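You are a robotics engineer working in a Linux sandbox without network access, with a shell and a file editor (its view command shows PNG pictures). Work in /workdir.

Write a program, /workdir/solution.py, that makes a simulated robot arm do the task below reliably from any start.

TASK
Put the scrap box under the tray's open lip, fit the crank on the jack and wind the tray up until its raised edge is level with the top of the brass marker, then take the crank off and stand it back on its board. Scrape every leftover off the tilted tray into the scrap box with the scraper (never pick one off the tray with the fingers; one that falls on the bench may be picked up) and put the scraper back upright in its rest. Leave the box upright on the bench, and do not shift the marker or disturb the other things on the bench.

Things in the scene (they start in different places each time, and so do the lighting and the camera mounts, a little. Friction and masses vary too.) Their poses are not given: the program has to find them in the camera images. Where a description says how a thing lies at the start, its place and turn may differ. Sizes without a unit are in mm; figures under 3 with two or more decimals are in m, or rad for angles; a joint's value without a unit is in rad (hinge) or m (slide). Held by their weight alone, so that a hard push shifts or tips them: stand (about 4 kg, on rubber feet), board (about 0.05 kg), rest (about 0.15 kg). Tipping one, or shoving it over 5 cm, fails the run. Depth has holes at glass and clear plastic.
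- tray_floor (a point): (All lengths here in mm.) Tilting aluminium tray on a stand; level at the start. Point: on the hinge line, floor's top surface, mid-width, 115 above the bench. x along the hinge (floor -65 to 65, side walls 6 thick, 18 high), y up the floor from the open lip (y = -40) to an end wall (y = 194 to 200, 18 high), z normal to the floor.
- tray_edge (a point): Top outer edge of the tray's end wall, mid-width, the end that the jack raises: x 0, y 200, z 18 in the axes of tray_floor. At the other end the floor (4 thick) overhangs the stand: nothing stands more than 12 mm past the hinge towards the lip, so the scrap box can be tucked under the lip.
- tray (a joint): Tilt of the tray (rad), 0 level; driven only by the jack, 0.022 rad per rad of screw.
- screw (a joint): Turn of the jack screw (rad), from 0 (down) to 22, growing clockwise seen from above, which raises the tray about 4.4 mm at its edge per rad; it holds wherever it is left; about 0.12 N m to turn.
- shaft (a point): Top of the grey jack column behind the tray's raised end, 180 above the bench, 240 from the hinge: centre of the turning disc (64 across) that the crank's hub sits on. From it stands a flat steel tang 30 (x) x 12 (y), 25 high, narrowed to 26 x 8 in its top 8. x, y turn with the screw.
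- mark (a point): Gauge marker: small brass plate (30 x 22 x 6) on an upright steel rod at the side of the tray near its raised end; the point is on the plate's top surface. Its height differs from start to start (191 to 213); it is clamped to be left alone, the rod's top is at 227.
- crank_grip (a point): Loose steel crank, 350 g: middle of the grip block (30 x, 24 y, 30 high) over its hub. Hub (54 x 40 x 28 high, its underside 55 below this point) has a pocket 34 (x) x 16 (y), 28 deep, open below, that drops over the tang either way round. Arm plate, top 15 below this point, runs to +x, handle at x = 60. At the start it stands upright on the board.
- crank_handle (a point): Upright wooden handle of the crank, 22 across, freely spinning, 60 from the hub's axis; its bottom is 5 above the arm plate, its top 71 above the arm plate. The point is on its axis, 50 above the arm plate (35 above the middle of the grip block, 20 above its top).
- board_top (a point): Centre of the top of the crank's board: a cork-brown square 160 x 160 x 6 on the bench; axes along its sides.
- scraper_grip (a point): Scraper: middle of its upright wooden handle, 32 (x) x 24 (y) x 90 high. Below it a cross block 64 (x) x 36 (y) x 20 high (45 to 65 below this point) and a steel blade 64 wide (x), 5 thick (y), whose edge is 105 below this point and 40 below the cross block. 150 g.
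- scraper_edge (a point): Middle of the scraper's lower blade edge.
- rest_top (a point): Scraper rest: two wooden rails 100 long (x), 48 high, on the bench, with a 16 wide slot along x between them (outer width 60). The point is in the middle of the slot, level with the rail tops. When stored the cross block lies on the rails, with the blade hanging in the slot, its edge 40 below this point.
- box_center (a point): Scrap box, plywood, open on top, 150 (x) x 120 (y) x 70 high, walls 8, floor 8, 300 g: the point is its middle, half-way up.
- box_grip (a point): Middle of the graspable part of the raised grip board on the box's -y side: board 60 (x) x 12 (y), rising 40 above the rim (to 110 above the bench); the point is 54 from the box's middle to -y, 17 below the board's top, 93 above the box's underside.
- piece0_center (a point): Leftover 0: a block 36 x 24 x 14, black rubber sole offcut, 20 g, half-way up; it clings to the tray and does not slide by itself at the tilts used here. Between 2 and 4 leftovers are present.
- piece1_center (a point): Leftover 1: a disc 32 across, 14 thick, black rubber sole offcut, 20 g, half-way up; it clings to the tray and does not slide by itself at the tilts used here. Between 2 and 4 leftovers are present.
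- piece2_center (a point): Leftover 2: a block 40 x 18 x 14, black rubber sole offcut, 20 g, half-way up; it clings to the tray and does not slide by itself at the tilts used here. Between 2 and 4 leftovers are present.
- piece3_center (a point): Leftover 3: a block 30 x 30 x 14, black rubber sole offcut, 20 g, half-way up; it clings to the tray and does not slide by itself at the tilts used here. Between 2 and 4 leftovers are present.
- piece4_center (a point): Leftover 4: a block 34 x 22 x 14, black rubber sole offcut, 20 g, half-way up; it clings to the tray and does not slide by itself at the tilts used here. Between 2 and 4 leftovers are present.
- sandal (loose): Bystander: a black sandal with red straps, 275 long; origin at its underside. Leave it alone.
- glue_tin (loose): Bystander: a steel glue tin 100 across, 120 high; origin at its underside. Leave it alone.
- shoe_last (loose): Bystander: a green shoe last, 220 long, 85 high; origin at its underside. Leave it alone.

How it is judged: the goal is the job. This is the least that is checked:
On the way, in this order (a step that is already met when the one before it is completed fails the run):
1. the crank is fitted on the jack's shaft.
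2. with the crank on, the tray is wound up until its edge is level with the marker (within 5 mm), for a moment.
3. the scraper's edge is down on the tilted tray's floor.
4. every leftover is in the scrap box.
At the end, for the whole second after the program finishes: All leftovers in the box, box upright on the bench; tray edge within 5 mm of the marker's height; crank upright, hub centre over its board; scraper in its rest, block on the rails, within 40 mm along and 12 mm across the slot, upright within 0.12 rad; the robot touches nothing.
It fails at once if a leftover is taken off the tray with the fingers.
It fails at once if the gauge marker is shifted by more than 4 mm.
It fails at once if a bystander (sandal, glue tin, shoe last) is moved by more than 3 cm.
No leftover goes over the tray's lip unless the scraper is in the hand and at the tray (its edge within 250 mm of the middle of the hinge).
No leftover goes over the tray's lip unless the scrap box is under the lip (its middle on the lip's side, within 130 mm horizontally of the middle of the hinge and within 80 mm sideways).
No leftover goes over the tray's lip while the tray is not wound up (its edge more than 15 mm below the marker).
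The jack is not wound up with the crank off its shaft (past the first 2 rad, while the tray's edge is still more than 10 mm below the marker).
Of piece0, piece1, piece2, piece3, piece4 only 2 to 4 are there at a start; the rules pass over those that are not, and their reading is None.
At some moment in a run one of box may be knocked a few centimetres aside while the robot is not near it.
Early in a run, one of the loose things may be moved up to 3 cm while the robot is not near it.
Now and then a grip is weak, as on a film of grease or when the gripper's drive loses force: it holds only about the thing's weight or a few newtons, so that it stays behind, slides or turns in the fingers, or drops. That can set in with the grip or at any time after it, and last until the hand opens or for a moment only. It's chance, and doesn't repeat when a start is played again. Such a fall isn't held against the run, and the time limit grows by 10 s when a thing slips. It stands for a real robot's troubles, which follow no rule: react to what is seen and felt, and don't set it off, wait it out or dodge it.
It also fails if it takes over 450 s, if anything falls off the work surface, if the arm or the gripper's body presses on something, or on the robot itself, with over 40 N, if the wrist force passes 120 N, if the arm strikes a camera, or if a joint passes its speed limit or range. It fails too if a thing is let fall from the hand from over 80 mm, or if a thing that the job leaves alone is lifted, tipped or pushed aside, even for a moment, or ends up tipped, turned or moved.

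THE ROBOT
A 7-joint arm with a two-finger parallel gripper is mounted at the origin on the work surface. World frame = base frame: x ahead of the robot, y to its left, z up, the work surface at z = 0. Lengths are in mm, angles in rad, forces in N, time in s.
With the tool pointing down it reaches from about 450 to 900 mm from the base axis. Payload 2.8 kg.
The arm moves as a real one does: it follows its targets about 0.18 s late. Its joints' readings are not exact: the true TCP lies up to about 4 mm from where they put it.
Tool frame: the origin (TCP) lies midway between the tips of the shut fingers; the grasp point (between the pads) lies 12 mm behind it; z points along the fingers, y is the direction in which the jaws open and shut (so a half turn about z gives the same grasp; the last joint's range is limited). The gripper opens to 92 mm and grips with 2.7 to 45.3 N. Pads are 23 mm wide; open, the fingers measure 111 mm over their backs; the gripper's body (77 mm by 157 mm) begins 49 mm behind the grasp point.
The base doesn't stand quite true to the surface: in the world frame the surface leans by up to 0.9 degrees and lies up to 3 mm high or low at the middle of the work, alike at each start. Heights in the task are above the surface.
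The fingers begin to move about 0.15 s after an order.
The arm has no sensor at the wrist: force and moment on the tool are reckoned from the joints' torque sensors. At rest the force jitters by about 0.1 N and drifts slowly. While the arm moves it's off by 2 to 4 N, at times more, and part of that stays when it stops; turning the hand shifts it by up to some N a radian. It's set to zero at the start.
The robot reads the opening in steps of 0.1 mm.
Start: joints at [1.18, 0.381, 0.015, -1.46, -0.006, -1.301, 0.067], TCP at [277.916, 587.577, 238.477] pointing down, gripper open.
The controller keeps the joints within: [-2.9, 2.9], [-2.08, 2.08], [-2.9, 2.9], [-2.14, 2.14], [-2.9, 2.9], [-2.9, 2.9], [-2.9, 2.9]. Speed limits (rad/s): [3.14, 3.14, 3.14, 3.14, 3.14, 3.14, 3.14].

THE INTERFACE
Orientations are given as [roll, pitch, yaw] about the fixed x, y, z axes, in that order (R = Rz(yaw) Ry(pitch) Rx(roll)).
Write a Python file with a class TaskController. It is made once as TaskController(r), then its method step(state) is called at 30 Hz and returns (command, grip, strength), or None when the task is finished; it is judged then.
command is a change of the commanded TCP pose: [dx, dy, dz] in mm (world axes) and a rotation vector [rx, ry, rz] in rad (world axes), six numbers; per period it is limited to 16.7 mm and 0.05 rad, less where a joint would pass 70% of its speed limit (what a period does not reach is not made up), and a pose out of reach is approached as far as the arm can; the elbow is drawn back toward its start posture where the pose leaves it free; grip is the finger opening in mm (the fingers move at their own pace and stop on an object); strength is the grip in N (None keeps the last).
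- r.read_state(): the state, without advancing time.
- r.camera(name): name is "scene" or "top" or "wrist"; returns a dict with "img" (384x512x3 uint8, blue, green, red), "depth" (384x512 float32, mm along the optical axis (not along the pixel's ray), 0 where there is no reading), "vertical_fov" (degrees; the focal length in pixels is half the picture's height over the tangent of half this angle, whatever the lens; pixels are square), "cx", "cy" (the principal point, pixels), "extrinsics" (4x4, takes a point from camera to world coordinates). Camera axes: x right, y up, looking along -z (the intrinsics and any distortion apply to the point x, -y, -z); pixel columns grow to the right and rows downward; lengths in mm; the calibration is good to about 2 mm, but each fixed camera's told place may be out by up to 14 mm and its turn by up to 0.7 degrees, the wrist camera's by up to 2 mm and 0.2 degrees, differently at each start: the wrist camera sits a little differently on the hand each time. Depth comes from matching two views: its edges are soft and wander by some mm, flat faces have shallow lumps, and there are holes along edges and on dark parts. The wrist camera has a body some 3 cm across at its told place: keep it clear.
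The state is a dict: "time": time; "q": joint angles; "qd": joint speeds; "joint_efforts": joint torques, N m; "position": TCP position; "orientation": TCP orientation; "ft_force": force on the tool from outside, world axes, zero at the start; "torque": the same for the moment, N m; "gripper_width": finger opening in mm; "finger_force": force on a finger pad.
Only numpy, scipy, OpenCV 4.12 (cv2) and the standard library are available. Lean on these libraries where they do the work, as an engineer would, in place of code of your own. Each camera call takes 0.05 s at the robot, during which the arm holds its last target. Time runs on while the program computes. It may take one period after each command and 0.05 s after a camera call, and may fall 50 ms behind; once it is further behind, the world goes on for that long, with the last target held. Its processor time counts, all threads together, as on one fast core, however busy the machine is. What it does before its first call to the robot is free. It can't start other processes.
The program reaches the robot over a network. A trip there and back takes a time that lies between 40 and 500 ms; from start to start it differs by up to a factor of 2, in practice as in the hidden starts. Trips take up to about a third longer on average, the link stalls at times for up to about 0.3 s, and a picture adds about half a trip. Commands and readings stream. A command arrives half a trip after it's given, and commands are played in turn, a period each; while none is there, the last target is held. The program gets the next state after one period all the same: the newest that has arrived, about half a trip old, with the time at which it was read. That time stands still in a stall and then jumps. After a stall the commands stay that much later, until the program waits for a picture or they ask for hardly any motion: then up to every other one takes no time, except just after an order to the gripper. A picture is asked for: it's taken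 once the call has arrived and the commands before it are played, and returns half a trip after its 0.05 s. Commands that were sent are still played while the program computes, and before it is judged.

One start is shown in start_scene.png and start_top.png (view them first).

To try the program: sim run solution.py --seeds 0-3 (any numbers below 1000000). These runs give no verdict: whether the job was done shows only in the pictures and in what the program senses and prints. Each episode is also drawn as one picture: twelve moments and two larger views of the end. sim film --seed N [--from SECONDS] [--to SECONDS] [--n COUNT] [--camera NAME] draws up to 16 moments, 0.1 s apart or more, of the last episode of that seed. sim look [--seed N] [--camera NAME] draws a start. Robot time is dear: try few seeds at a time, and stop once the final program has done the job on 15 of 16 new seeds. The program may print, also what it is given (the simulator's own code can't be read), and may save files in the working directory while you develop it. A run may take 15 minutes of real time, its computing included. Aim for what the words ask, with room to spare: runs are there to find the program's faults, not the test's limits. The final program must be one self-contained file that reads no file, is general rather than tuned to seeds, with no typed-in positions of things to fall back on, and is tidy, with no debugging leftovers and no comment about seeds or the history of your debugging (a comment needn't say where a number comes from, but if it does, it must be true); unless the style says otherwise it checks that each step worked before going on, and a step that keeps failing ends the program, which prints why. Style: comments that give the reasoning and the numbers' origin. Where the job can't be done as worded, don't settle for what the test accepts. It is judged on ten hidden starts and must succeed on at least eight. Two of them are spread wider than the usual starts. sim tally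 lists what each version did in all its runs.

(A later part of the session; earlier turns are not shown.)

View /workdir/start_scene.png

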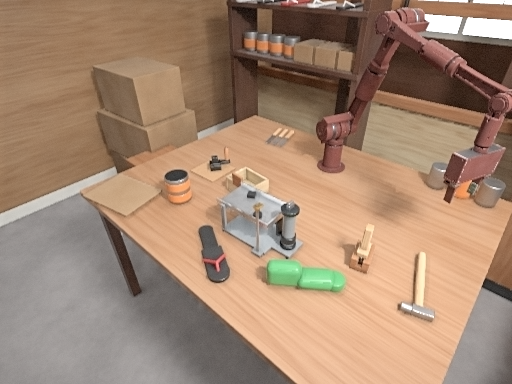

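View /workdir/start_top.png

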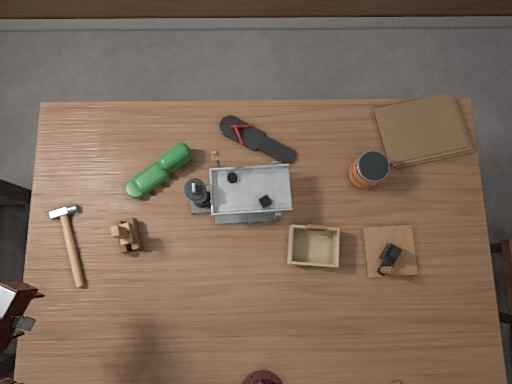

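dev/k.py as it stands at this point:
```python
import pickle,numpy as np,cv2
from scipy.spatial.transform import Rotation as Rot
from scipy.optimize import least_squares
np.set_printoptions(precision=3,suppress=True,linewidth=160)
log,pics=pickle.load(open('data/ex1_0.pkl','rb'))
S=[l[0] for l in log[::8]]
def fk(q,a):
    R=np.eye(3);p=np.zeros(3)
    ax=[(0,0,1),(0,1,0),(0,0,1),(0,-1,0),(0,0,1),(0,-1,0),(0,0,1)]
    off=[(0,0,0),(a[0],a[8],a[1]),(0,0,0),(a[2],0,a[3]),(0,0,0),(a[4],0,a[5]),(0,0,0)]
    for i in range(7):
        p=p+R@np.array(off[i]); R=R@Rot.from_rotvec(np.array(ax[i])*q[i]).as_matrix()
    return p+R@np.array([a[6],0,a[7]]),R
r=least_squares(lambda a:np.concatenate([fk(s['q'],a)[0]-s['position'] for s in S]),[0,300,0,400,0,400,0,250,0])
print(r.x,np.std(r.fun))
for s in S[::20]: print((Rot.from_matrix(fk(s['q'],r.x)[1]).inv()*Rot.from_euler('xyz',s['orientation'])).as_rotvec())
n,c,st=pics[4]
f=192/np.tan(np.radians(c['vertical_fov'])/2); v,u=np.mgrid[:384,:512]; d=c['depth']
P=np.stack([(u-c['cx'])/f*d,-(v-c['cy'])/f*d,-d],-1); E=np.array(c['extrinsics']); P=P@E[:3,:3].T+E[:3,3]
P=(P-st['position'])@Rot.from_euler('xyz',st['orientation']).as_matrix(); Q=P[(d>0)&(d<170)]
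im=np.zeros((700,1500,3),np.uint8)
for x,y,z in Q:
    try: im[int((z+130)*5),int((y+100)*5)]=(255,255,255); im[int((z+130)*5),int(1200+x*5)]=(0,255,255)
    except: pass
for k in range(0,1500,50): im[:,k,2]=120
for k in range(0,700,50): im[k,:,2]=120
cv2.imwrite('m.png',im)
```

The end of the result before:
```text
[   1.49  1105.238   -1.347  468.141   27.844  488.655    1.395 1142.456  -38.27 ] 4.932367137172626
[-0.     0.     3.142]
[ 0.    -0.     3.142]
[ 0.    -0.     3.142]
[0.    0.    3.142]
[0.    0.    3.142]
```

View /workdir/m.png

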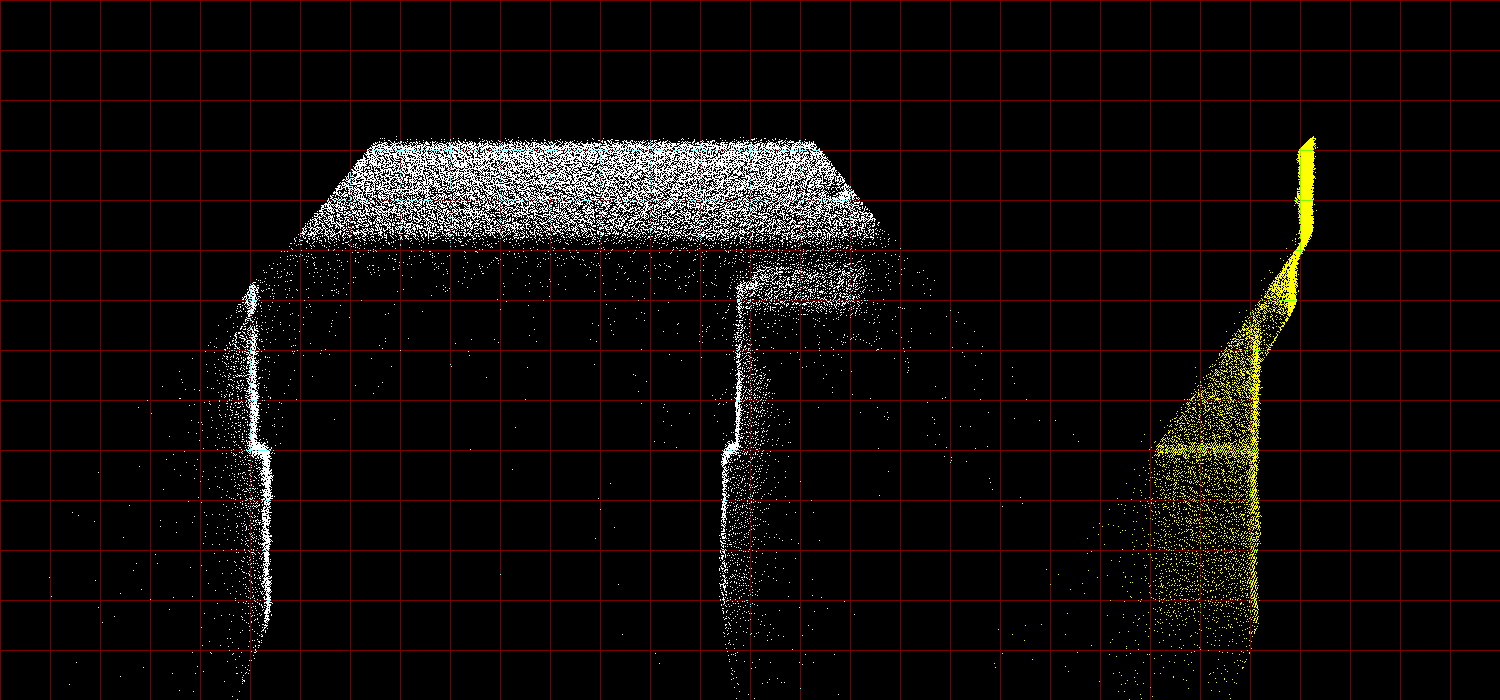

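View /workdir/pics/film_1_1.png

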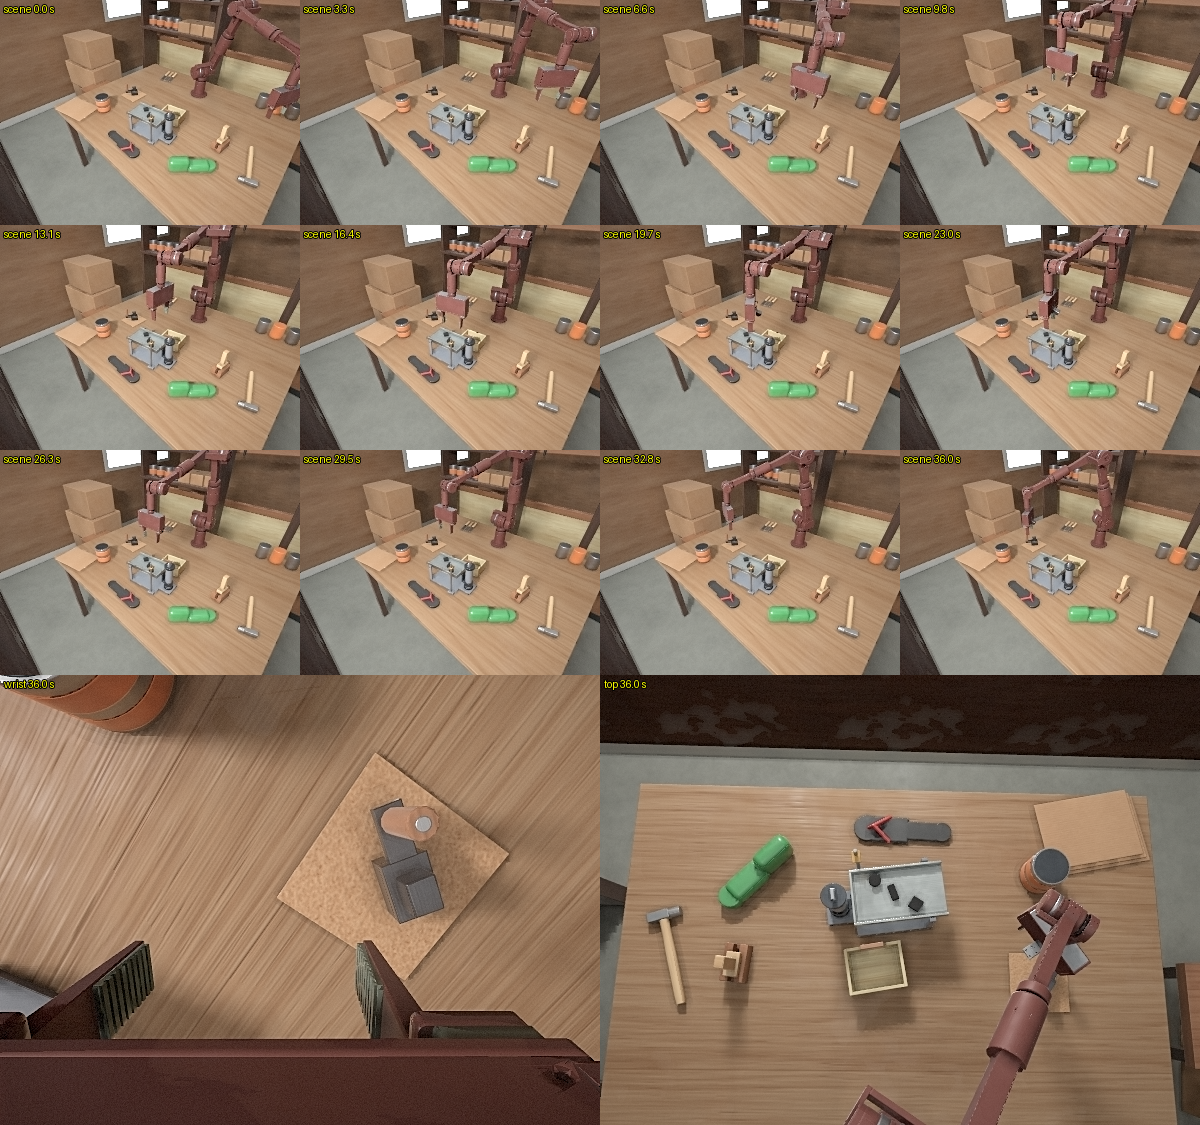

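```bash
cd /workdir; cat > dev/k.py <<'E'
import pickle,numpy as np,cv2
from scipy.spatial.transform import Rotation as Rot
np.set_printoptions(precision=2,suppress=True,linewidth=160)
log,pics=pickle.load(open('data/ex1_0.pkl','rb'))
S=[l[0] for l in log]
ax=[(0,0,1),(0,1,0),(0,0,1),(0,-1,0),(0,0,1),(0,-1,0),(0,0,1)]
A=[];b=[]
for s in S:
    R=np.eye(3); row=[]
    for i in range(7):
        R=R@Rot.from_rotvec(np.array(ax[i])*s['q'][i]).as_matrix()
        row.append(R if i%2==0 else R[:,[0,2]]*0)
    A.append(np.hstack(row)); b.append(s['position'])
A=np.vstack(A);b=np.concatenate(b)
x=np.linalg.lstsq(A,b,rcond=1e-9)[0]; print(x,np.std(A@x-b))
print((Rot.from_matrix(R).inv()*Rot.from_euler('xyz',s['orientation'])).as_rotvec())
E
python3 dev/k.py; sim film --seed 1 --from 12 --to 23 --n 4
```

```text
[ -0.    67.09 210.55   0.     0.     0.   -67.88 487.67  -0.     0.    -0.   -39.98 483.84   0.     0.     0.    -0.   295.37] 3.2619192943383697e-13
[-0.   -0.    3.14]
picture: /workdir/pics/part_0_1.png
```

View /workdir/pics/part_0_1.png

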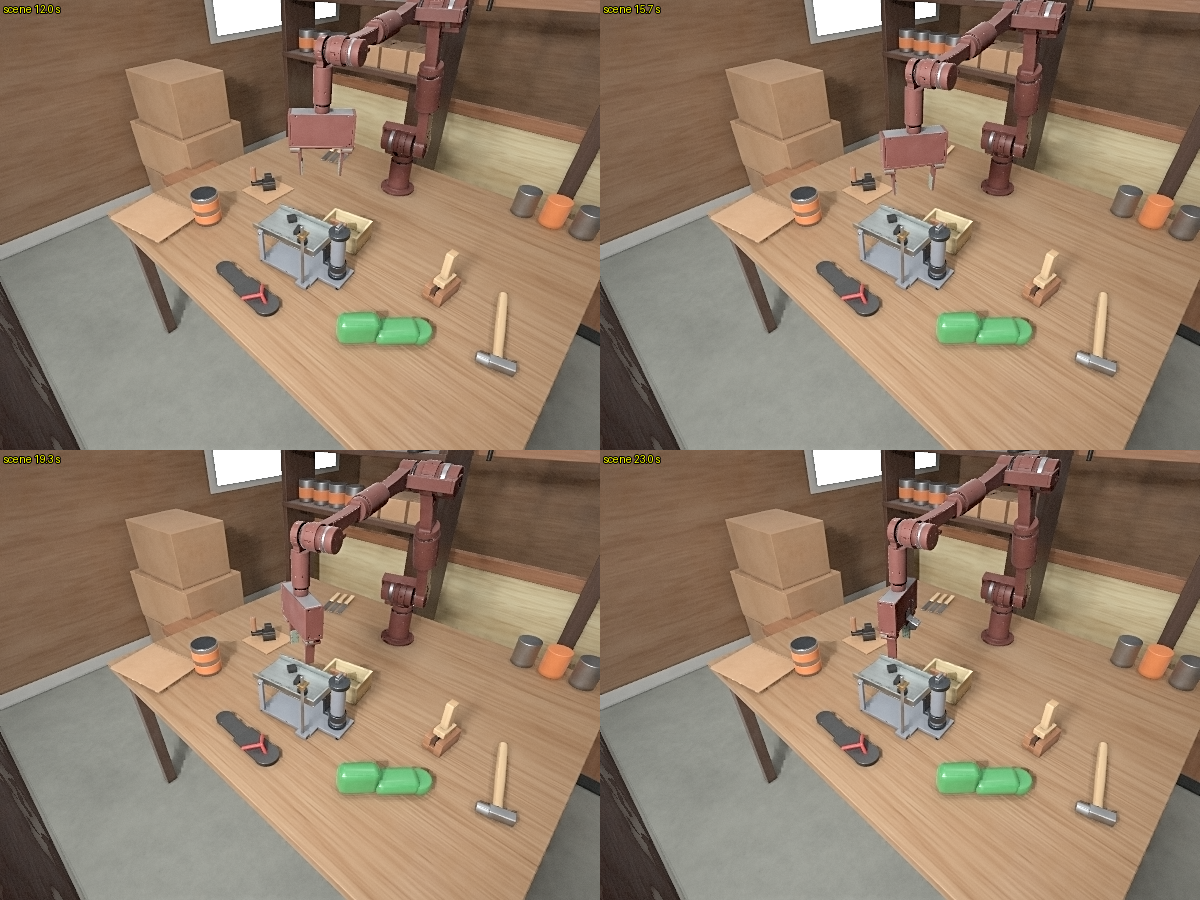

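```bash
cd /workdir; cat > dev/p1.py <<'E'
"""Tilting tray job: box under the lip, crank the tray up, scrape it clean, tidy up.

Units are mm, rad, N and s. Poses are 4x4 matrices in the bench frame (the
robot's frame, levelled so that the bench is z = 0). Sizes of things and of the
hand come from the task description unless a comment says otherwise.

The top camera only tells roughly where things are. Everything that is gripped
or fitted is measured with the wrist camera, by fitting its known shape to the
depth picture and to the edges in the colour picture. Each step starts by
looking at how things stand and ends by looking at its result, so a step that
went wrong (a slip, a knock) is simply run again.
"""
import cv2
import numpy as np
from scipy import ndimage
from scipy.spatial.transform import Rotation

cv2.setNumThreads(1)  # processor time counts over all threads


class Setback(Exception):
    """A step did not work this time; it may be tried again."""


class Failure(Exception):
    """The job cannot be finished."""


# ------------------------------------------------------------------ poses

def pose(x=0.0, y=0.0, z=0.0, yaw=0.0, roll=0.0, pitch=0.0):
    T = np.eye(4)
    T[:3, :3] = Rotation.from_euler("xyz", [roll, pitch, yaw]).as_matrix()
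    T[:3, 3] = x, y, z
    return T


DOWN = pose(roll=np.pi)  # tool pointing down, its x along the x of the frame before it
HALF_TURN = pose(yaw=np.pi)
inv = np.linalg.inv


def apply(T, points):
    return np.asarray(points, float) @ T[:3, :3].T + T[:3, 3]


def raised(T, dz):
    return pose(z=dz) @ T


def wrap(angle):
    return (angle + np.pi) % (2 * np.pi) - np.pi


def yaw_of(T):
    return np.arctan2(T[1, 0], T[0, 0])


def lean_of(T):
    return np.arccos(np.clip(T[2, 2], -1, 1))


def upright(T, z=None):
    return pose(T[0, 3], T[1, 3], T[2, 3] if z is None else z, yaw_of(T))


def gap(A, B):
    """Distance and angle between two poses."""
    D = inv(A) @ B
    return np.linalg.norm(D[:3, 3]), Rotation.from_matrix(D[:3, :3]).magnitude()


def nudged(T, step, pivot):
    """T shifted by step[:3] and turned by the rotation vector step[3:] about a point."""
    D = np.eye(4)
    D[:3, :3] = Rotation.from_rotvec(step[3:]).as_matrix()
    D[:3, 3] = pivot - D[:3, :3] @ pivot + step[:3]
    return D @ T


# ----------------------------------------------------------------- shapes

def spaced(lo, hi, step):
    """Middles of equal cells, about `step` long, between lo and hi."""
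    n = max(1, int(round((hi - lo) / step)))
    return lo + (np.arange(n) + 0.5) * (hi - lo) / n


class Block:
    def __init__(self, size_x, size_y, z0, z1, x=0.0, y=0.0):
        self.mid = np.array([x, y, (z0 + z1) / 2])
        self.half = np.array([size_x, size_y, z1 - z0]) / 2

    def distance(self, p):
        q = np.abs(p - self.mid) - self.half
        return np.linalg.norm(np.maximum(q, 0), axis=-1) + np.minimum(q.max(-1), 0)

    def faces(self, step):
        """Rows of (point, outward normal)."""
        for k in range(3):
            for side in (-1, 1):
                axes = [[side * h] if i == k else spaced(-h, h, step) for i, h in enumerate(self.half)]
                p = np.stack(np.meshgrid(*axes), -1).reshape(-1, 3) + self.mid
                yield np.hstack([p, np.tile(side * np.eye(3)[k], (len(p), 1))])

    def edges(self, step):
        """Rows of (point, tangent, the normals of the two faces that meet)."""
        for k in range(3):
            for a in (-1, 1):
                for b in (-1, 1):
                    t, n1, n2 = np.roll(np.eye(3), -k, 0) * [[1], [a], [b]]
                    s = spaced(-self.half[k], self.half[k], step)
                    p = self.mid + (n1 + n2) * self.half + np.outer(s, t)
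                    yield np.hstack([p, np.tile(np.r_[t, n1, n2], (len(p), 1))])


class Cylinder:
    def __init__(self, across, z0, z1, x=0.0):
        self.mid = np.array([x, 0.0, (z0 + z1) / 2])
        self.radius, self.half = across / 2, (z1 - z0) / 2

    def distance(self, p):
        p = p - self.mid
        a, b = np.hypot(p[..., 0], p[..., 1]) - self.radius, np.abs(p[..., 2]) - self.half
        return np.hypot(np.maximum(a, 0), np.maximum(b, 0)) + np.minimum(np.maximum(a, b), 0)

    @staticmethod
    def ring(radius, step):
        a = spaced(0, 2 * np.pi, step / radius)
        return np.c_[np.cos(a), np.sin(a), 0 * a]

    def faces(self, step):
        n = self.ring(self.radius, step)
        for z in spaced(-self.half, self.half, step):
            yield np.hstack([self.mid + n * self.radius + [0, 0, z], n])
        for side in (-1, 1):
            for r in spaced(0, self.radius, step):
                p = self.mid + self.ring(r, step) * r + [0, 0, side * self.half]
                yield np.hstack([p, np.tile([0, 0, side], (len(p), 1))])

    def edges(self, step):
        n = self.ring(self.radius, step)
        for side in (-1, 1):
            p = self.mid + n * self.radius + [0, 0, side * self.half]
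            yield np.hstack([p, np.cross([0, 0, 1], n), n, np.tile([0, 0, side], (len(p), 1))])


class Shape:
    """A rigid thing made of blocks and cylinders, with samples of its faces and edges."""

    def __init__(self, name, parts, step=3.0, symmetry=1):
        self.name, self.parts, self.symmetry = name, parts, symmetry
        f = np.vstack([rows for part in parts for rows in part.faces(step)])
        f = f[self.distance(f[:, :3] + 0.5 * f[:, 3:]) > 0.25]  # not buried in another part
        self.skin, self.normals = f[:, :3], f[:, 3:]
        self.middle = self.skin.mean(0)
        self.reach = np.linalg.norm(self.skin - self.middle, axis=1).max()
        # An edge is real only if no other part carries either of its faces on.
        e = np.vstack([rows for part in parts for rows in part.edges(step)])
        p, n1, n2 = e[:, :3], e[:, 6:9], e[:, 9:]
        real = np.minimum(self.distance(p + n1 - 0.5 * n2), self.distance(p + n2 - 0.5 * n1)) > 0.25
        self.edge, self.tangent = p[real], e[real, 3:6]

    def distance(self, p):
        return np.min([part.distance(p) for part in self.parts], axis=0)

    def visible(self, points, eye):
        """Which of the shape's own points it does not hide from the eye."""
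        ray = eye - points
        ray /= np.linalg.norm(ray, axis=1, keepdims=True)
        along = np.array([1, 2.5, 5, 8, 12, 16, 21, 27, 34, 42, 51, 61, 72, 84, 97.0])
        return self.distance(points[:, None] + ray[:, None] * along[:, None]).min(1) > 0


# Origins: the underside of box, crank, rest and board, the scraper's edge, the
# tray's hinge, the top of the jack's disc. The crank's arm and the disc's
# thickness are not in the description; they were read off wrist pictures.
BOX = Shape("box", [Block(150, 120, 0, 8), Block(150, 8, 0, 70, y=56), Block(150, 8, 0, 70, y=-56),
                    Block(8, 120, 0, 70, x=71), Block(8, 120, 0, 70, x=-71),
                    Block(60, 12, 70, 110, y=-54)], step=5)
CRANK = Shape("crank", [Block(54, 40, 0, 40), Block(74, 26, 32, 40, x=37), Block(30, 24, 40, 70),
                        Cylinder(22, 45, 111, x=60)])
SCRAPER = Shape("scraper", [Block(64, 5, 0, 40), Block(64, 36, 40, 60), Block(32, 24, 60, 150)], symmetry=2)
REST = Shape("rest", [Block(100, 22, 0, 48, y=19), Block(100, 22, 0, 48, y=-19)], symmetry=2)
STORED = Shape("scraper in its rest", REST.parts + [Block(64, 36, 48, 68), Block(32, 24, 68, 158)], symmetry=2)
BOARD = Shape("board", [Block(160, 160, 0, 6)], step=5, symmetry=4)
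TRAY = Shape("tray", [Block(142, 240, -4, 0, y=80), Block(6, 240, -4, 18, x=68, y=80),
                      Block(6, 240, -4, 18, x=-68, y=80), Block(142, 6, -4, 18, y=197)], step=5)
JACK = Shape("jack", [Cylinder(64, -8, 0), Block(30, 12, 0, 17), Block(26, 8, 17, 25)], step=2, symmetry=2)
STAND = Shape("stand", TRAY.parts + [Block(56, 56, 57, 65, y=240)], step=5)

HINGE_HEIGHT, DISC_HEIGHT, JACK_Y = 115.0, 180.0, 240.0


# ------------------------------------------------------------------ vision

CELL = 4.0  # height maps: cell size, and the patch of bench that the arm can work on
MAP_CORNER = np.array([160.0, -720.0])
MAP_SIZE = (210, 360)


def cells(xy):
    """Map indices of points, clamped to the map."""
    ij = np.clip(((xy - MAP_CORNER) / CELL).astype(int), 0, np.array(MAP_SIZE) - 1)
    return ij[..., 0], ij[..., 1]


CELL_XY = MAP_CORNER + CELL * (np.stack(np.indices(MAP_SIZE), -1) + 0.5)


def height_map(points):
    """Highest point over each cell, NaN where nothing was seen."""
    heights = np.full(MAP_SIZE, np.nan)
    points = points[np.argsort(points[:, 2])]
    heights[cells(points[:, :2])] = points[:, 2]
    heights[[0, -1], :] = heights[:, [0, -1]] = np.nan  # the rim collects whatever lies outside
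    return heights


def fit_plane(points, bands):
    """z = a x + b y + c through the bulk of the points, in ever narrower bands."""
    A, z = np.c_[points[:, :2], np.ones(len(points))], points[:, 2]
    k = np.array([0, 0, np.median(z)])
    for band in bands:
        near = np.abs(z - A @ k) < band
        k = np.linalg.lstsq(A[near], z[near], rcond=None)[0]
    return k


class View:
    """One colour and depth picture, with the camera's pose in the bench frame."""

    def __init__(self, shot, camera, tool=None, opening=0.0):
        self.img, self.depth = shot["img"], shot["depth"]
        rows, columns = self.depth.shape
        self.focal = rows / 2 / np.tan(np.radians(shot["vertical_fov"]) / 2)
        self.centre = np.array([shot["cx"], shot["cy"]])
        v, u = np.mgrid[:rows, :columns]
        self.rays = np.dstack([(u - shot["cx"]) / self.focal, (shot["cy"] - v) / self.focal, -np.ones(u.shape)])
        self.tool = tool
        self.place(camera)
        self.free = np.ones(self.depth.shape, bool) if tool is None else ~self.hand_pixels(opening)
        # At an outline, depth slides from the near surface to the far one. Such
        # pixels belong to neither: drop those that step over 6 pixel widths.
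        filled = cv2.medianBlur(self.depth, 3)
        span = cv2.morphologyEx(filled, cv2.MORPH_GRADIENT, np.ones((3, 3), np.uint8))
        self.good = self.free & (self.depth > 0) & (span < 12 * self.depth / self.focal)
        self.smooth = cv2.GaussianBlur(self.img.astype(np.float32), (0, 0), 0.7)

    def place(self, camera):
        self.camera = camera
        self.xyz = apply(camera, self.rays * self.depth[..., None])

    def project(self, points):
        """Pixels and depths of points."""
        p = apply(inv(self.camera), points)
        depth = np.maximum(-p[..., 2], 1.0)
        return self.centre + self.focal * p[..., :2] * [1, -1] / depth[..., None], depth

    def hand_pixels(self, opening):
        """Pixels that show the hand: body, finger carriages and fingers, as measured in wrist depth."""
        w = opening / 2
        mask = np.zeros(self.depth.shape, np.uint8)
        for xs, ys, zs in (((-20, 22), (-80, 80), (-125, -80)),
                           ((-20, 20), (w, w + 32), (-85, -66)), ((-20, 20), (-w, -w - 32), (-85, -66)),
                           ((-11.5, 11.5), (w, w + 10), (-80, 0)), ((-11.5, 11.5), (-w, -w - 10), (-80, 0))):
            corners = np.stack(np.meshgrid(xs, ys, zs), -1).reshape(-1, 3)
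            pixels = self.project(apply(self.tool, corners))[0]
            cv2.fillConvexPoly(mask, cv2.convexHull(pixels.astype(np.int32)), 1)
        return cv2.dilate(mask, np.ones((13, 13), np.uint8)) > 0

    def pixels_of(self, points):
        """Row and column under each point, whether that is in the picture, and the points' depths."""
        uv, depth = self.project(points)
        whole = np.rint(uv).astype(int)
        inside = np.clip(whole, 0, np.array(self.depth.shape[::-1]) - 1)
        return (inside[:, 1], inside[:, 0]), (inside == whole).all(1), depth

    def points(self):
        return self.xyz[self.good]

    def bench_plane(self, band=20.0):
        p = self.points()[::7]
        return fit_plane(p[np.abs(p[:, 2]) < band], band * np.array([0.5, 0.25, 0.12, 0.12]))


def match(shape, z, heights, near=None, radius=0.0, blur=2.0):
    """Best upright pose of a shape, with its origin at height z, in a height map.

    Returns the pose and a cost: 0 for a perfect match, 1 for bare bench.
    """
    half = int((np.linalg.norm(shape.skin[:, :2], axis=1).max() + 16) / CELL) + 1
    # The shape seen from above, drawn at 1 mm so that it can be turned cleanly.
    fine = (np.arange((2 * half + 1) * int(CELL)) + 0.5) - (half + 0.5) * CELL
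    x, y = np.meshgrid(fine, fine, indexing="ij")
    top = np.zeros(x.shape, np.float32)
    for part in shape.parts:
        inside = part.distance(np.dstack([x, y, np.full(x.shape, part.mid[2])])) <= 0
        top[inside] = np.maximum(top[inside], z + part.mid[2] + np.ravel(part.half)[-1])
    zone = cv2.dilate((top > 0).astype(np.float32), cv2.getStructuringElement(cv2.MORPH_ELLIPSE, (29, 29)))
    layers = np.dstack([cv2.GaussianBlur(top, (0, 0), blur), zone])

    allowed = np.ones(MAP_SIZE, bool)
    if near is not None:
        allowed = np.linalg.norm(CELL_XY - near[:2], axis=-1) <= radius
    i, j = np.nonzero(allowed)
    i0, i1, j0, j1 = i.min(), i.max() + 1, j.min(), j.max() + 1
    patch = np.pad(heights, half, constant_values=np.nan)[i0:i1 + 2 * half, j0:j1 + 2 * half]
    seen, h = np.isfinite(patch).astype(np.float32), np.nan_to_num(patch).astype(np.float32)

    best = (np.inf, None)
    for yaw in np.arange(0, 2 * np.pi / shape.symmetry, np.radians(7.5)):
        turn = cv2.getRotationMatrix2D(((len(fine) - 1) / 2,) * 2, np.degrees(yaw), 1)
        t, m = cv2.split(cv2.resize(cv2.warpAffine(layers, turn, top.shape), (2 * half + 1,) * 2,
                                    interpolation=cv2.INTER_AREA))
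        energy = m * t * t
        # Squared height error where the map was seen; unseen cells cost 0.4 of bare bench.
        cost = (cv2.matchTemplate(h * h, m, cv2.TM_CCORR) - 2 * cv2.matchTemplate(h, m * t, cv2.TM_CCORR)
                + 0.6 * cv2.matchTemplate(seen, energy, cv2.TM_CCORR)) / energy.sum() + 0.4
        cost[~allowed[i0:i1, j0:j1]] = np.inf
        a, b = np.unravel_index(cost.argmin(), cost.shape)
        if cost[a, b] < best[0]:
            best = (cost[a, b], pose(*CELL_XY[i0 + a, j0 + b], z, yaw))
    return best[1], best[0]


def solve_step(rows, residuals, weights, level):
    """Damped least squares for (shift, turn); `level` forbids leaning."""
    damping = np.diag([0.02] * 3 + [1e12 if level else 20.0] * 2 + [20.0])
    return np.linalg.solve(rows.T @ (rows * weights[:, None]) + damping, rows.T @ (weights * residuals))


def tukey(residuals, limit):
    return np.maximum(1 - (residuals / limit) ** 2, 0) ** 2


def settle(shape, T, points, level=True, limits=(12, 12, 8, 8, 5, 5, 4, 4)):
    """Pull a shape onto nearby depth points (ICP on its distance field)."""
    points = points[np.linalg.norm(points - apply(T, shape.middle), axis=1) < shape.reach + 2 * limits[0]]
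    points = points[shape.distance(apply(inv(T), points)) < 1.5 * limits[0]]
    points = points[::len(points) // 700 + 1]
    probes = 0.3 * np.vstack([np.zeros(3), np.eye(3)])[:, None]
    for limit in limits:
        d = shape.distance(apply(inv(T), points) + probes)
        normals = (d[1:] - d[0]).T / 0.3 @ T[:3, :3].T
        pivot = apply(T, shape.middle)
        rows = np.hstack([normals, np.cross(points - pivot, normals)])
        T = nudged(T, solve_step(rows, d[0], tukey(d[0], limit), level), pivot)
    return T


def facing(shape, T, view):
    """Samples of the shape's faces that the camera should see, and their normals."""
    eye = apply(inv(T), view.camera[:3, 3])
    ray = eye - shape.skin
    front = (ray * shape.normals).sum(1) > 0.2 * np.linalg.norm(ray, axis=1)
    skin, normals = shape.skin[front], shape.normals[front]
    seen = shape.visible(skin, eye)
    return skin[seen], normals[seen]


def agreement(shape, T, view):
    """Share of the shape's visible surface that the depth picture bears out.

    Surface hidden behind something nearer says little, so it counts for a third.
    """
    skin, normals = facing(shape, T, view)
    p = apply(T, skin)
    at, inside, depth = view.pixels_of(p)
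    good = inside & view.good[at]
    hit = good & (np.abs(((view.xyz[at] - p) * (normals @ T[:3, :3].T)).sum(1)) < 2.5)
    hidden = good & ~hit & (view.depth[at] < depth)
    return hit.sum() / max(good.sum() - 2 / 3 * hidden.sum(), 0.2 * len(p), 1)


def refine(shape, T, view, level=True):
    """Fine fit: faces to the depth picture (for height), edges to the colour picture (for place and turn)."""
    skin, normals = facing(shape, T, view)
    seen = shape.visible(shape.edge, apply(inv(T), view.camera[:3, 3]))
    edge, tangent = shape.edge[seen], shape.tangent[seen]
    offsets = np.arange(-5, 5.1, 0.5)
    for width in (3.0, 2.5, 2.0, 1.5, 1.2, 1.0, 1.0):  # pixels within which an edge is expected
        pivot = apply(T, shape.middle)
        p, n = apply(T, skin), normals @ T[:3, :3].T
        at, inside, _ = view.pixels_of(p)
        face_error = ((view.xyz[at] - p) * n).sum(1)
        # Soft depth edges make upright faces untrustworthy; the colour edges do their work.
        square_on = (n @ view.camera[:3, 2]) ** 2
        face_weight = inside * view.good[at] * tukey(face_error, 1 + width) * square_on
        face_rows = np.hstack([n, np.cross(p - pivot, n)])

        p, t = apply(T, edge), tangent @ T[:3, :3].T
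        uv = view.project(p)[0]
        along = view.project(p + t)[0] - uv
        along /= np.linalg.norm(along, axis=1, keepdims=True) + 1e-9
        across = along[:, ::-1] * [1, -1]
        grid = uv[:, None] + across[:, None] * offsets[:, None]
        profile = sum(cv2.remap(view.smooth, (grid + k * along[:, None]).astype(np.float32), None,
                                cv2.INTER_LINEAR, borderMode=cv2.BORDER_REPLICATE) for k in (-1.5, 0, 1.5)) / 3
        slope = np.linalg.norm(np.gradient(profile, 0.5, axis=1), axis=2)
        peak = slope >= ndimage.maximum_filter1d(slope, 3, axis=1)
        k = (peak * np.sqrt(slope) * np.exp(-0.5 * (offsets / width) ** 2)).argmax(1)
        at, inside, depth = view.pixels_of(p)
        covered = view.good[at] & (view.depth[at] < depth - 15)
        contrast = np.clip(slope[np.arange(len(k)), k] / 15, 0, 1)
        edge_weight = (inside & view.free[at] & ~covered) * contrast * tukey(offsets[k], 2 * width)
        pull = np.stack([((view.project(p + e)[0] - uv) * across).sum(1) for e in np.eye(3)], 1)
        edge_rows = np.hstack([pull, np.cross(p - pivot, pull)])

        step = solve_step(np.vstack([face_rows, edge_rows]), np.r_[face_error, offsets[k]],
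                          np.r_[face_weight, edge_weight], level)
        T = nudged(T, step, pivot)
    return T


def fit(shape, guess, view, points, level=True):
    """Pose of a shape from a guess within some mm, and how well the picture agrees with it."""
    T = refine(shape, settle(shape, guess, points, level), view, level)
    return T, agreement(shape, T, view)
E
cat > dev/t1.py <<'E'
import sys,pickle,time; sys.path.insert(0,'dev')
from p1 import *
np.set_printoptions(precision=2,suppress=True,linewidth=160)
log,pics=pickle.load(open('data/ex1_0.pkl','rb'))
def overlay(v,items,S=4,size=200):
    c=np.mean([v.project(apply(T,s.middle))[0] for s,T in items],0); o=np.clip((c-size/2).astype(int),0,[512-size,384-size])
    im=v.img.copy(); im[~v.free]//=2
    im=cv2.resize(im[o[1]:o[1]+size,o[0]:o[0]+size],None,fx=S,fy=S,interpolation=cv2.INTER_CUBIC)
    for s,T in items:
        e=s.edge[s.visible(s.edge,apply(inv(T),v.camera[:3,3]))]
        for u in (v.project(apply(T,e))[0]-o+.5)*S: cv2.circle(im,(int(u[0]),int(u[1])),1,(0,255,0),-1)
    return im
v=View(pics[0][1],np.array(pics[0][1]['extrinsics'])); k=v.bench_plane(40); P=v.points(); P[:,2]-=P[:,:2]@k[:2]+k[2]; H=height_map(P)
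R={}
for s,z in((STAND,115),(BOX,0),(CRANK,6),(STORED,0)):
    t=time.process_time(); T,c=match(s,z,H,blur=6); R[s]=T; print(s.name,T[:3,3],yaw_of(T),c,time.process_time()-t)
ims=[]
B=inv(pose(z=-3.2,roll=.006,pitch=-.002))
for i,s,z,near in [(i,JACK,180,apply(R[STAND],[0,240,0])) for i in(5,6,7,9)]+[(i,STAND,115,R[STAND][:3,3]) for i in (5,6,9)]+[(i,BOX,0,R[BOX][:3,3]) for i in (6,10)]+[(i,CRANK,6,R[CRANK][:3,3]) for i in (11,12)]+[(i,STORED,0,R[STORED][:3,3]) for i in (3,4)]:
    n,c,st=pics[i]; t=time.process_time()
    v=View(c,B@c['extrinsics'],B@pose(*st['position'],st['orientation'][2],*st['orientation'][:2]),st['gripper_width'])
    P=v.points(); H=height_map(P)
    if s is JACK: H=np.maximum(H-170,0); T,cost=match(s,10,H,near,50); T=raised(T,170)
    else: T,cost=match(s,z,H,near,50)
    if s is STAND: s=TRAY
    P=P[P[:,2]>12]
    T1=settle(s,T,P); T2,q=fit(s,T,v,P)
    print(i,s.name,T[:3,3],'%.2f c%.2f'%(yaw_of(T),cost),T1[:3,3],'%.3f'%yaw_of(T1),T2[:3,3],'%.3f q%.2f t%.2f'%(yaw_of(T2),q,time.process_time()-t))
    ims.append(cv2.resize(overlay(v,[(s,T2)],4,{TRAY:260,BOX:180}.get(s,125)),(500,500),interpolation=cv2.INTER_AREA))
del ims[4]
cv2.imwrite('m.png',np.vstack([np.hstack(ims[i:i+4]) for i in (0,4,8)]))
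E
OMP_NUM_THREADS=1 OPENBLAS_NUM_THREADS=1 python3 dev/t1.py
```

View /workdir/m.png

```text
stand [614. -66. 115.] 0.1308996938995747 0.0651823 0.681041033
box [418.  70.   0.] 1.701696020694471 0.27562106 0.2518636070000002
crank [ 382. -374.    6.] -0.6544984694978739 0.14364716 0.14130042399999998
scraper in its rest [422. 434.   0.] 0.0 0.16870861 0.06762122599999998
5 jack [594. 150. 180.] 0.26 c0.14 [593.42 152.63 180.38] 0.201 [592.44 153.15 180.38] 0.106 q0.95 t0.10
6 jack [594. 154. 180.] 0.00 c0.08 [592.58 152.3  180.24] 0.093 [592.43 152.24 180.27] 0.154 q0.95 t0.09
7 jack [594. 154. 180.] 0.39 c0.14 [591.78 154.13 180.17] 0.100 [592.5  153.75 180.23] 0.162 q0.97 t0.09
9 jack [594. 150. 180.] 0.26 c0.20 [592.13 152.59 180.15] 0.110 [592.96 152.94 180.01] 0.124 q0.98 t0.09
5 tray [622. -86. 115.] 0.13 c0.07 [622.21 -84.74 115.43] 0.124 [621.59 -84.57 115.37] 0.123 q0.93 t0.71
6 tray [622. -82. 115.] 0.13 c0.12 [622.11 -85.68 115.16] 0.124 [622.08 -85.54 115.14] 0.123 q0.93 t0.68
9 tray [626. -86. 115.] 0.13 c0.09 [622.35 -85.5  114.95] 0.119 [622.58 -84.62 114.87] 0.123 q0.95 t0.70
6 box [426.  54.   0.] 1.70 c0.39 [425.95  52.81  -0.82] 1.739 [425.4   51.51  -0.25] 1.738 q0.96 t0.23
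10 box [426.  50.   0.] 1.70 c0.30 [426.29  51.11  -0.5 ] 1.731 [425.7   51.4   -0.09] 1.730 q0.99 t0.22
11 crank [ 390. -394.    6.] -0.65 c0.19 [ 384.58 -398.04    4.15] -0.603 [ 384.5  -397.97    4.05] -0.609 q0.98 t0.15
12 crank [ 386. -394.    6.] -0.65 c0.11 [ 384.69 -398.14    4.3 ] -0.598 [ 385.12 -397.12    4.25] -0.602 q0.98 t0.16
3 scraper in its rest [434. 422.   0.] 3.01 c0.11 [432.41 420.64   0.64] 3.025 [434.56 421.2    0.61] 3.034 q0.78 t0.11
4 scraper in its rest [434. 422.   0.] 3.01 c0.12 [431.76 422.84   0.17] 3.037 [431.94 421.83   0.08] 3.060 q0.84 t0.13
```

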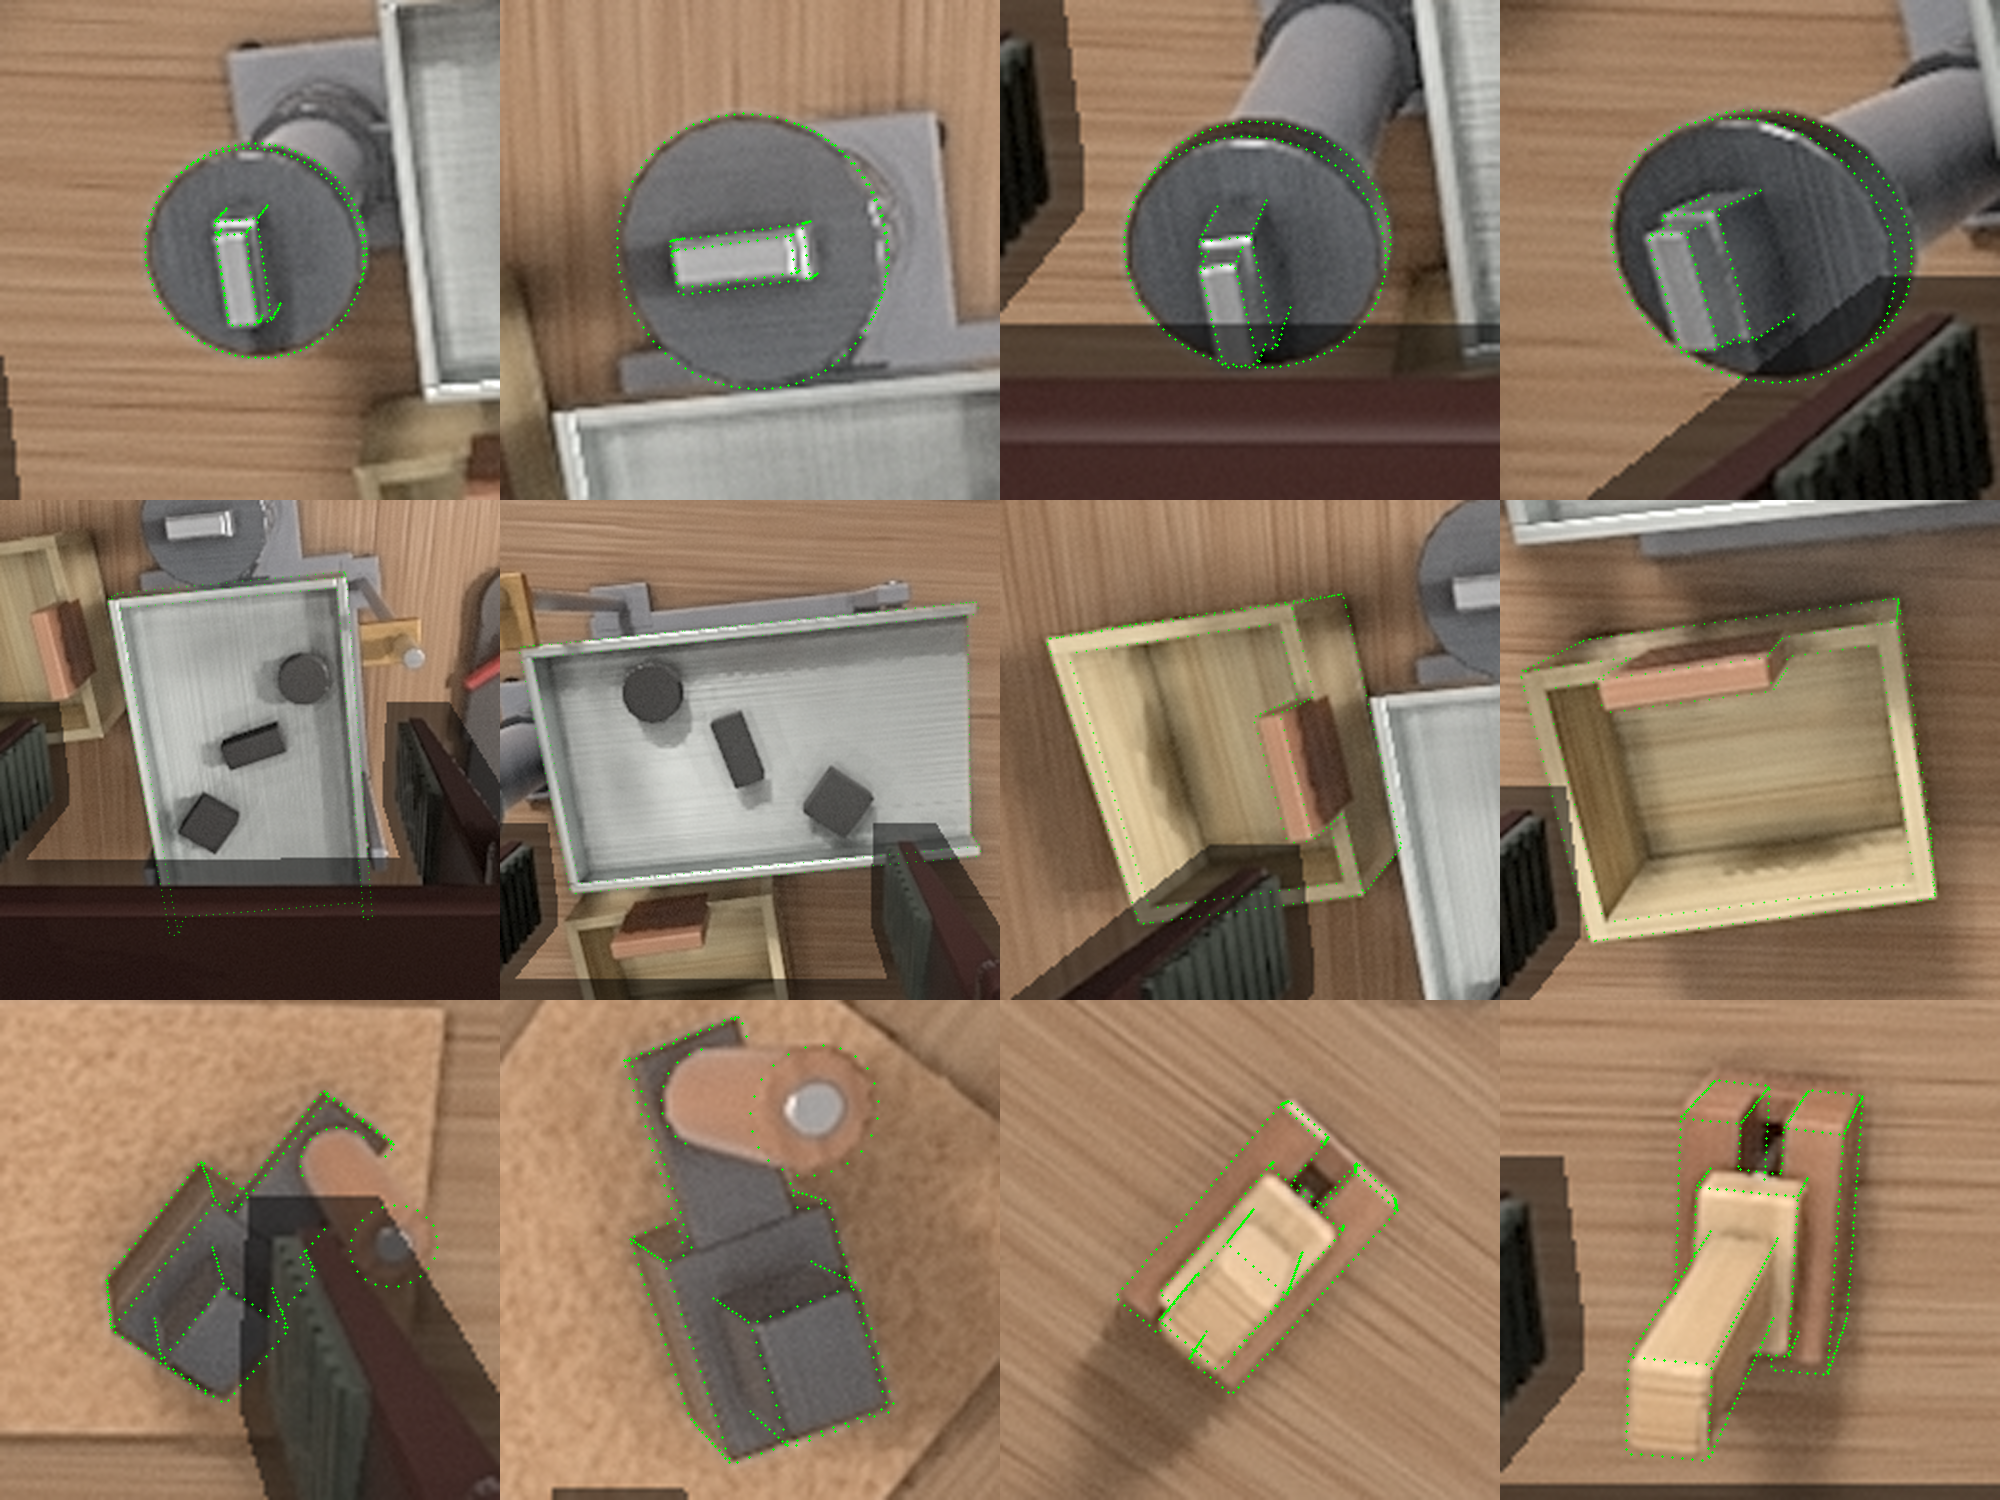

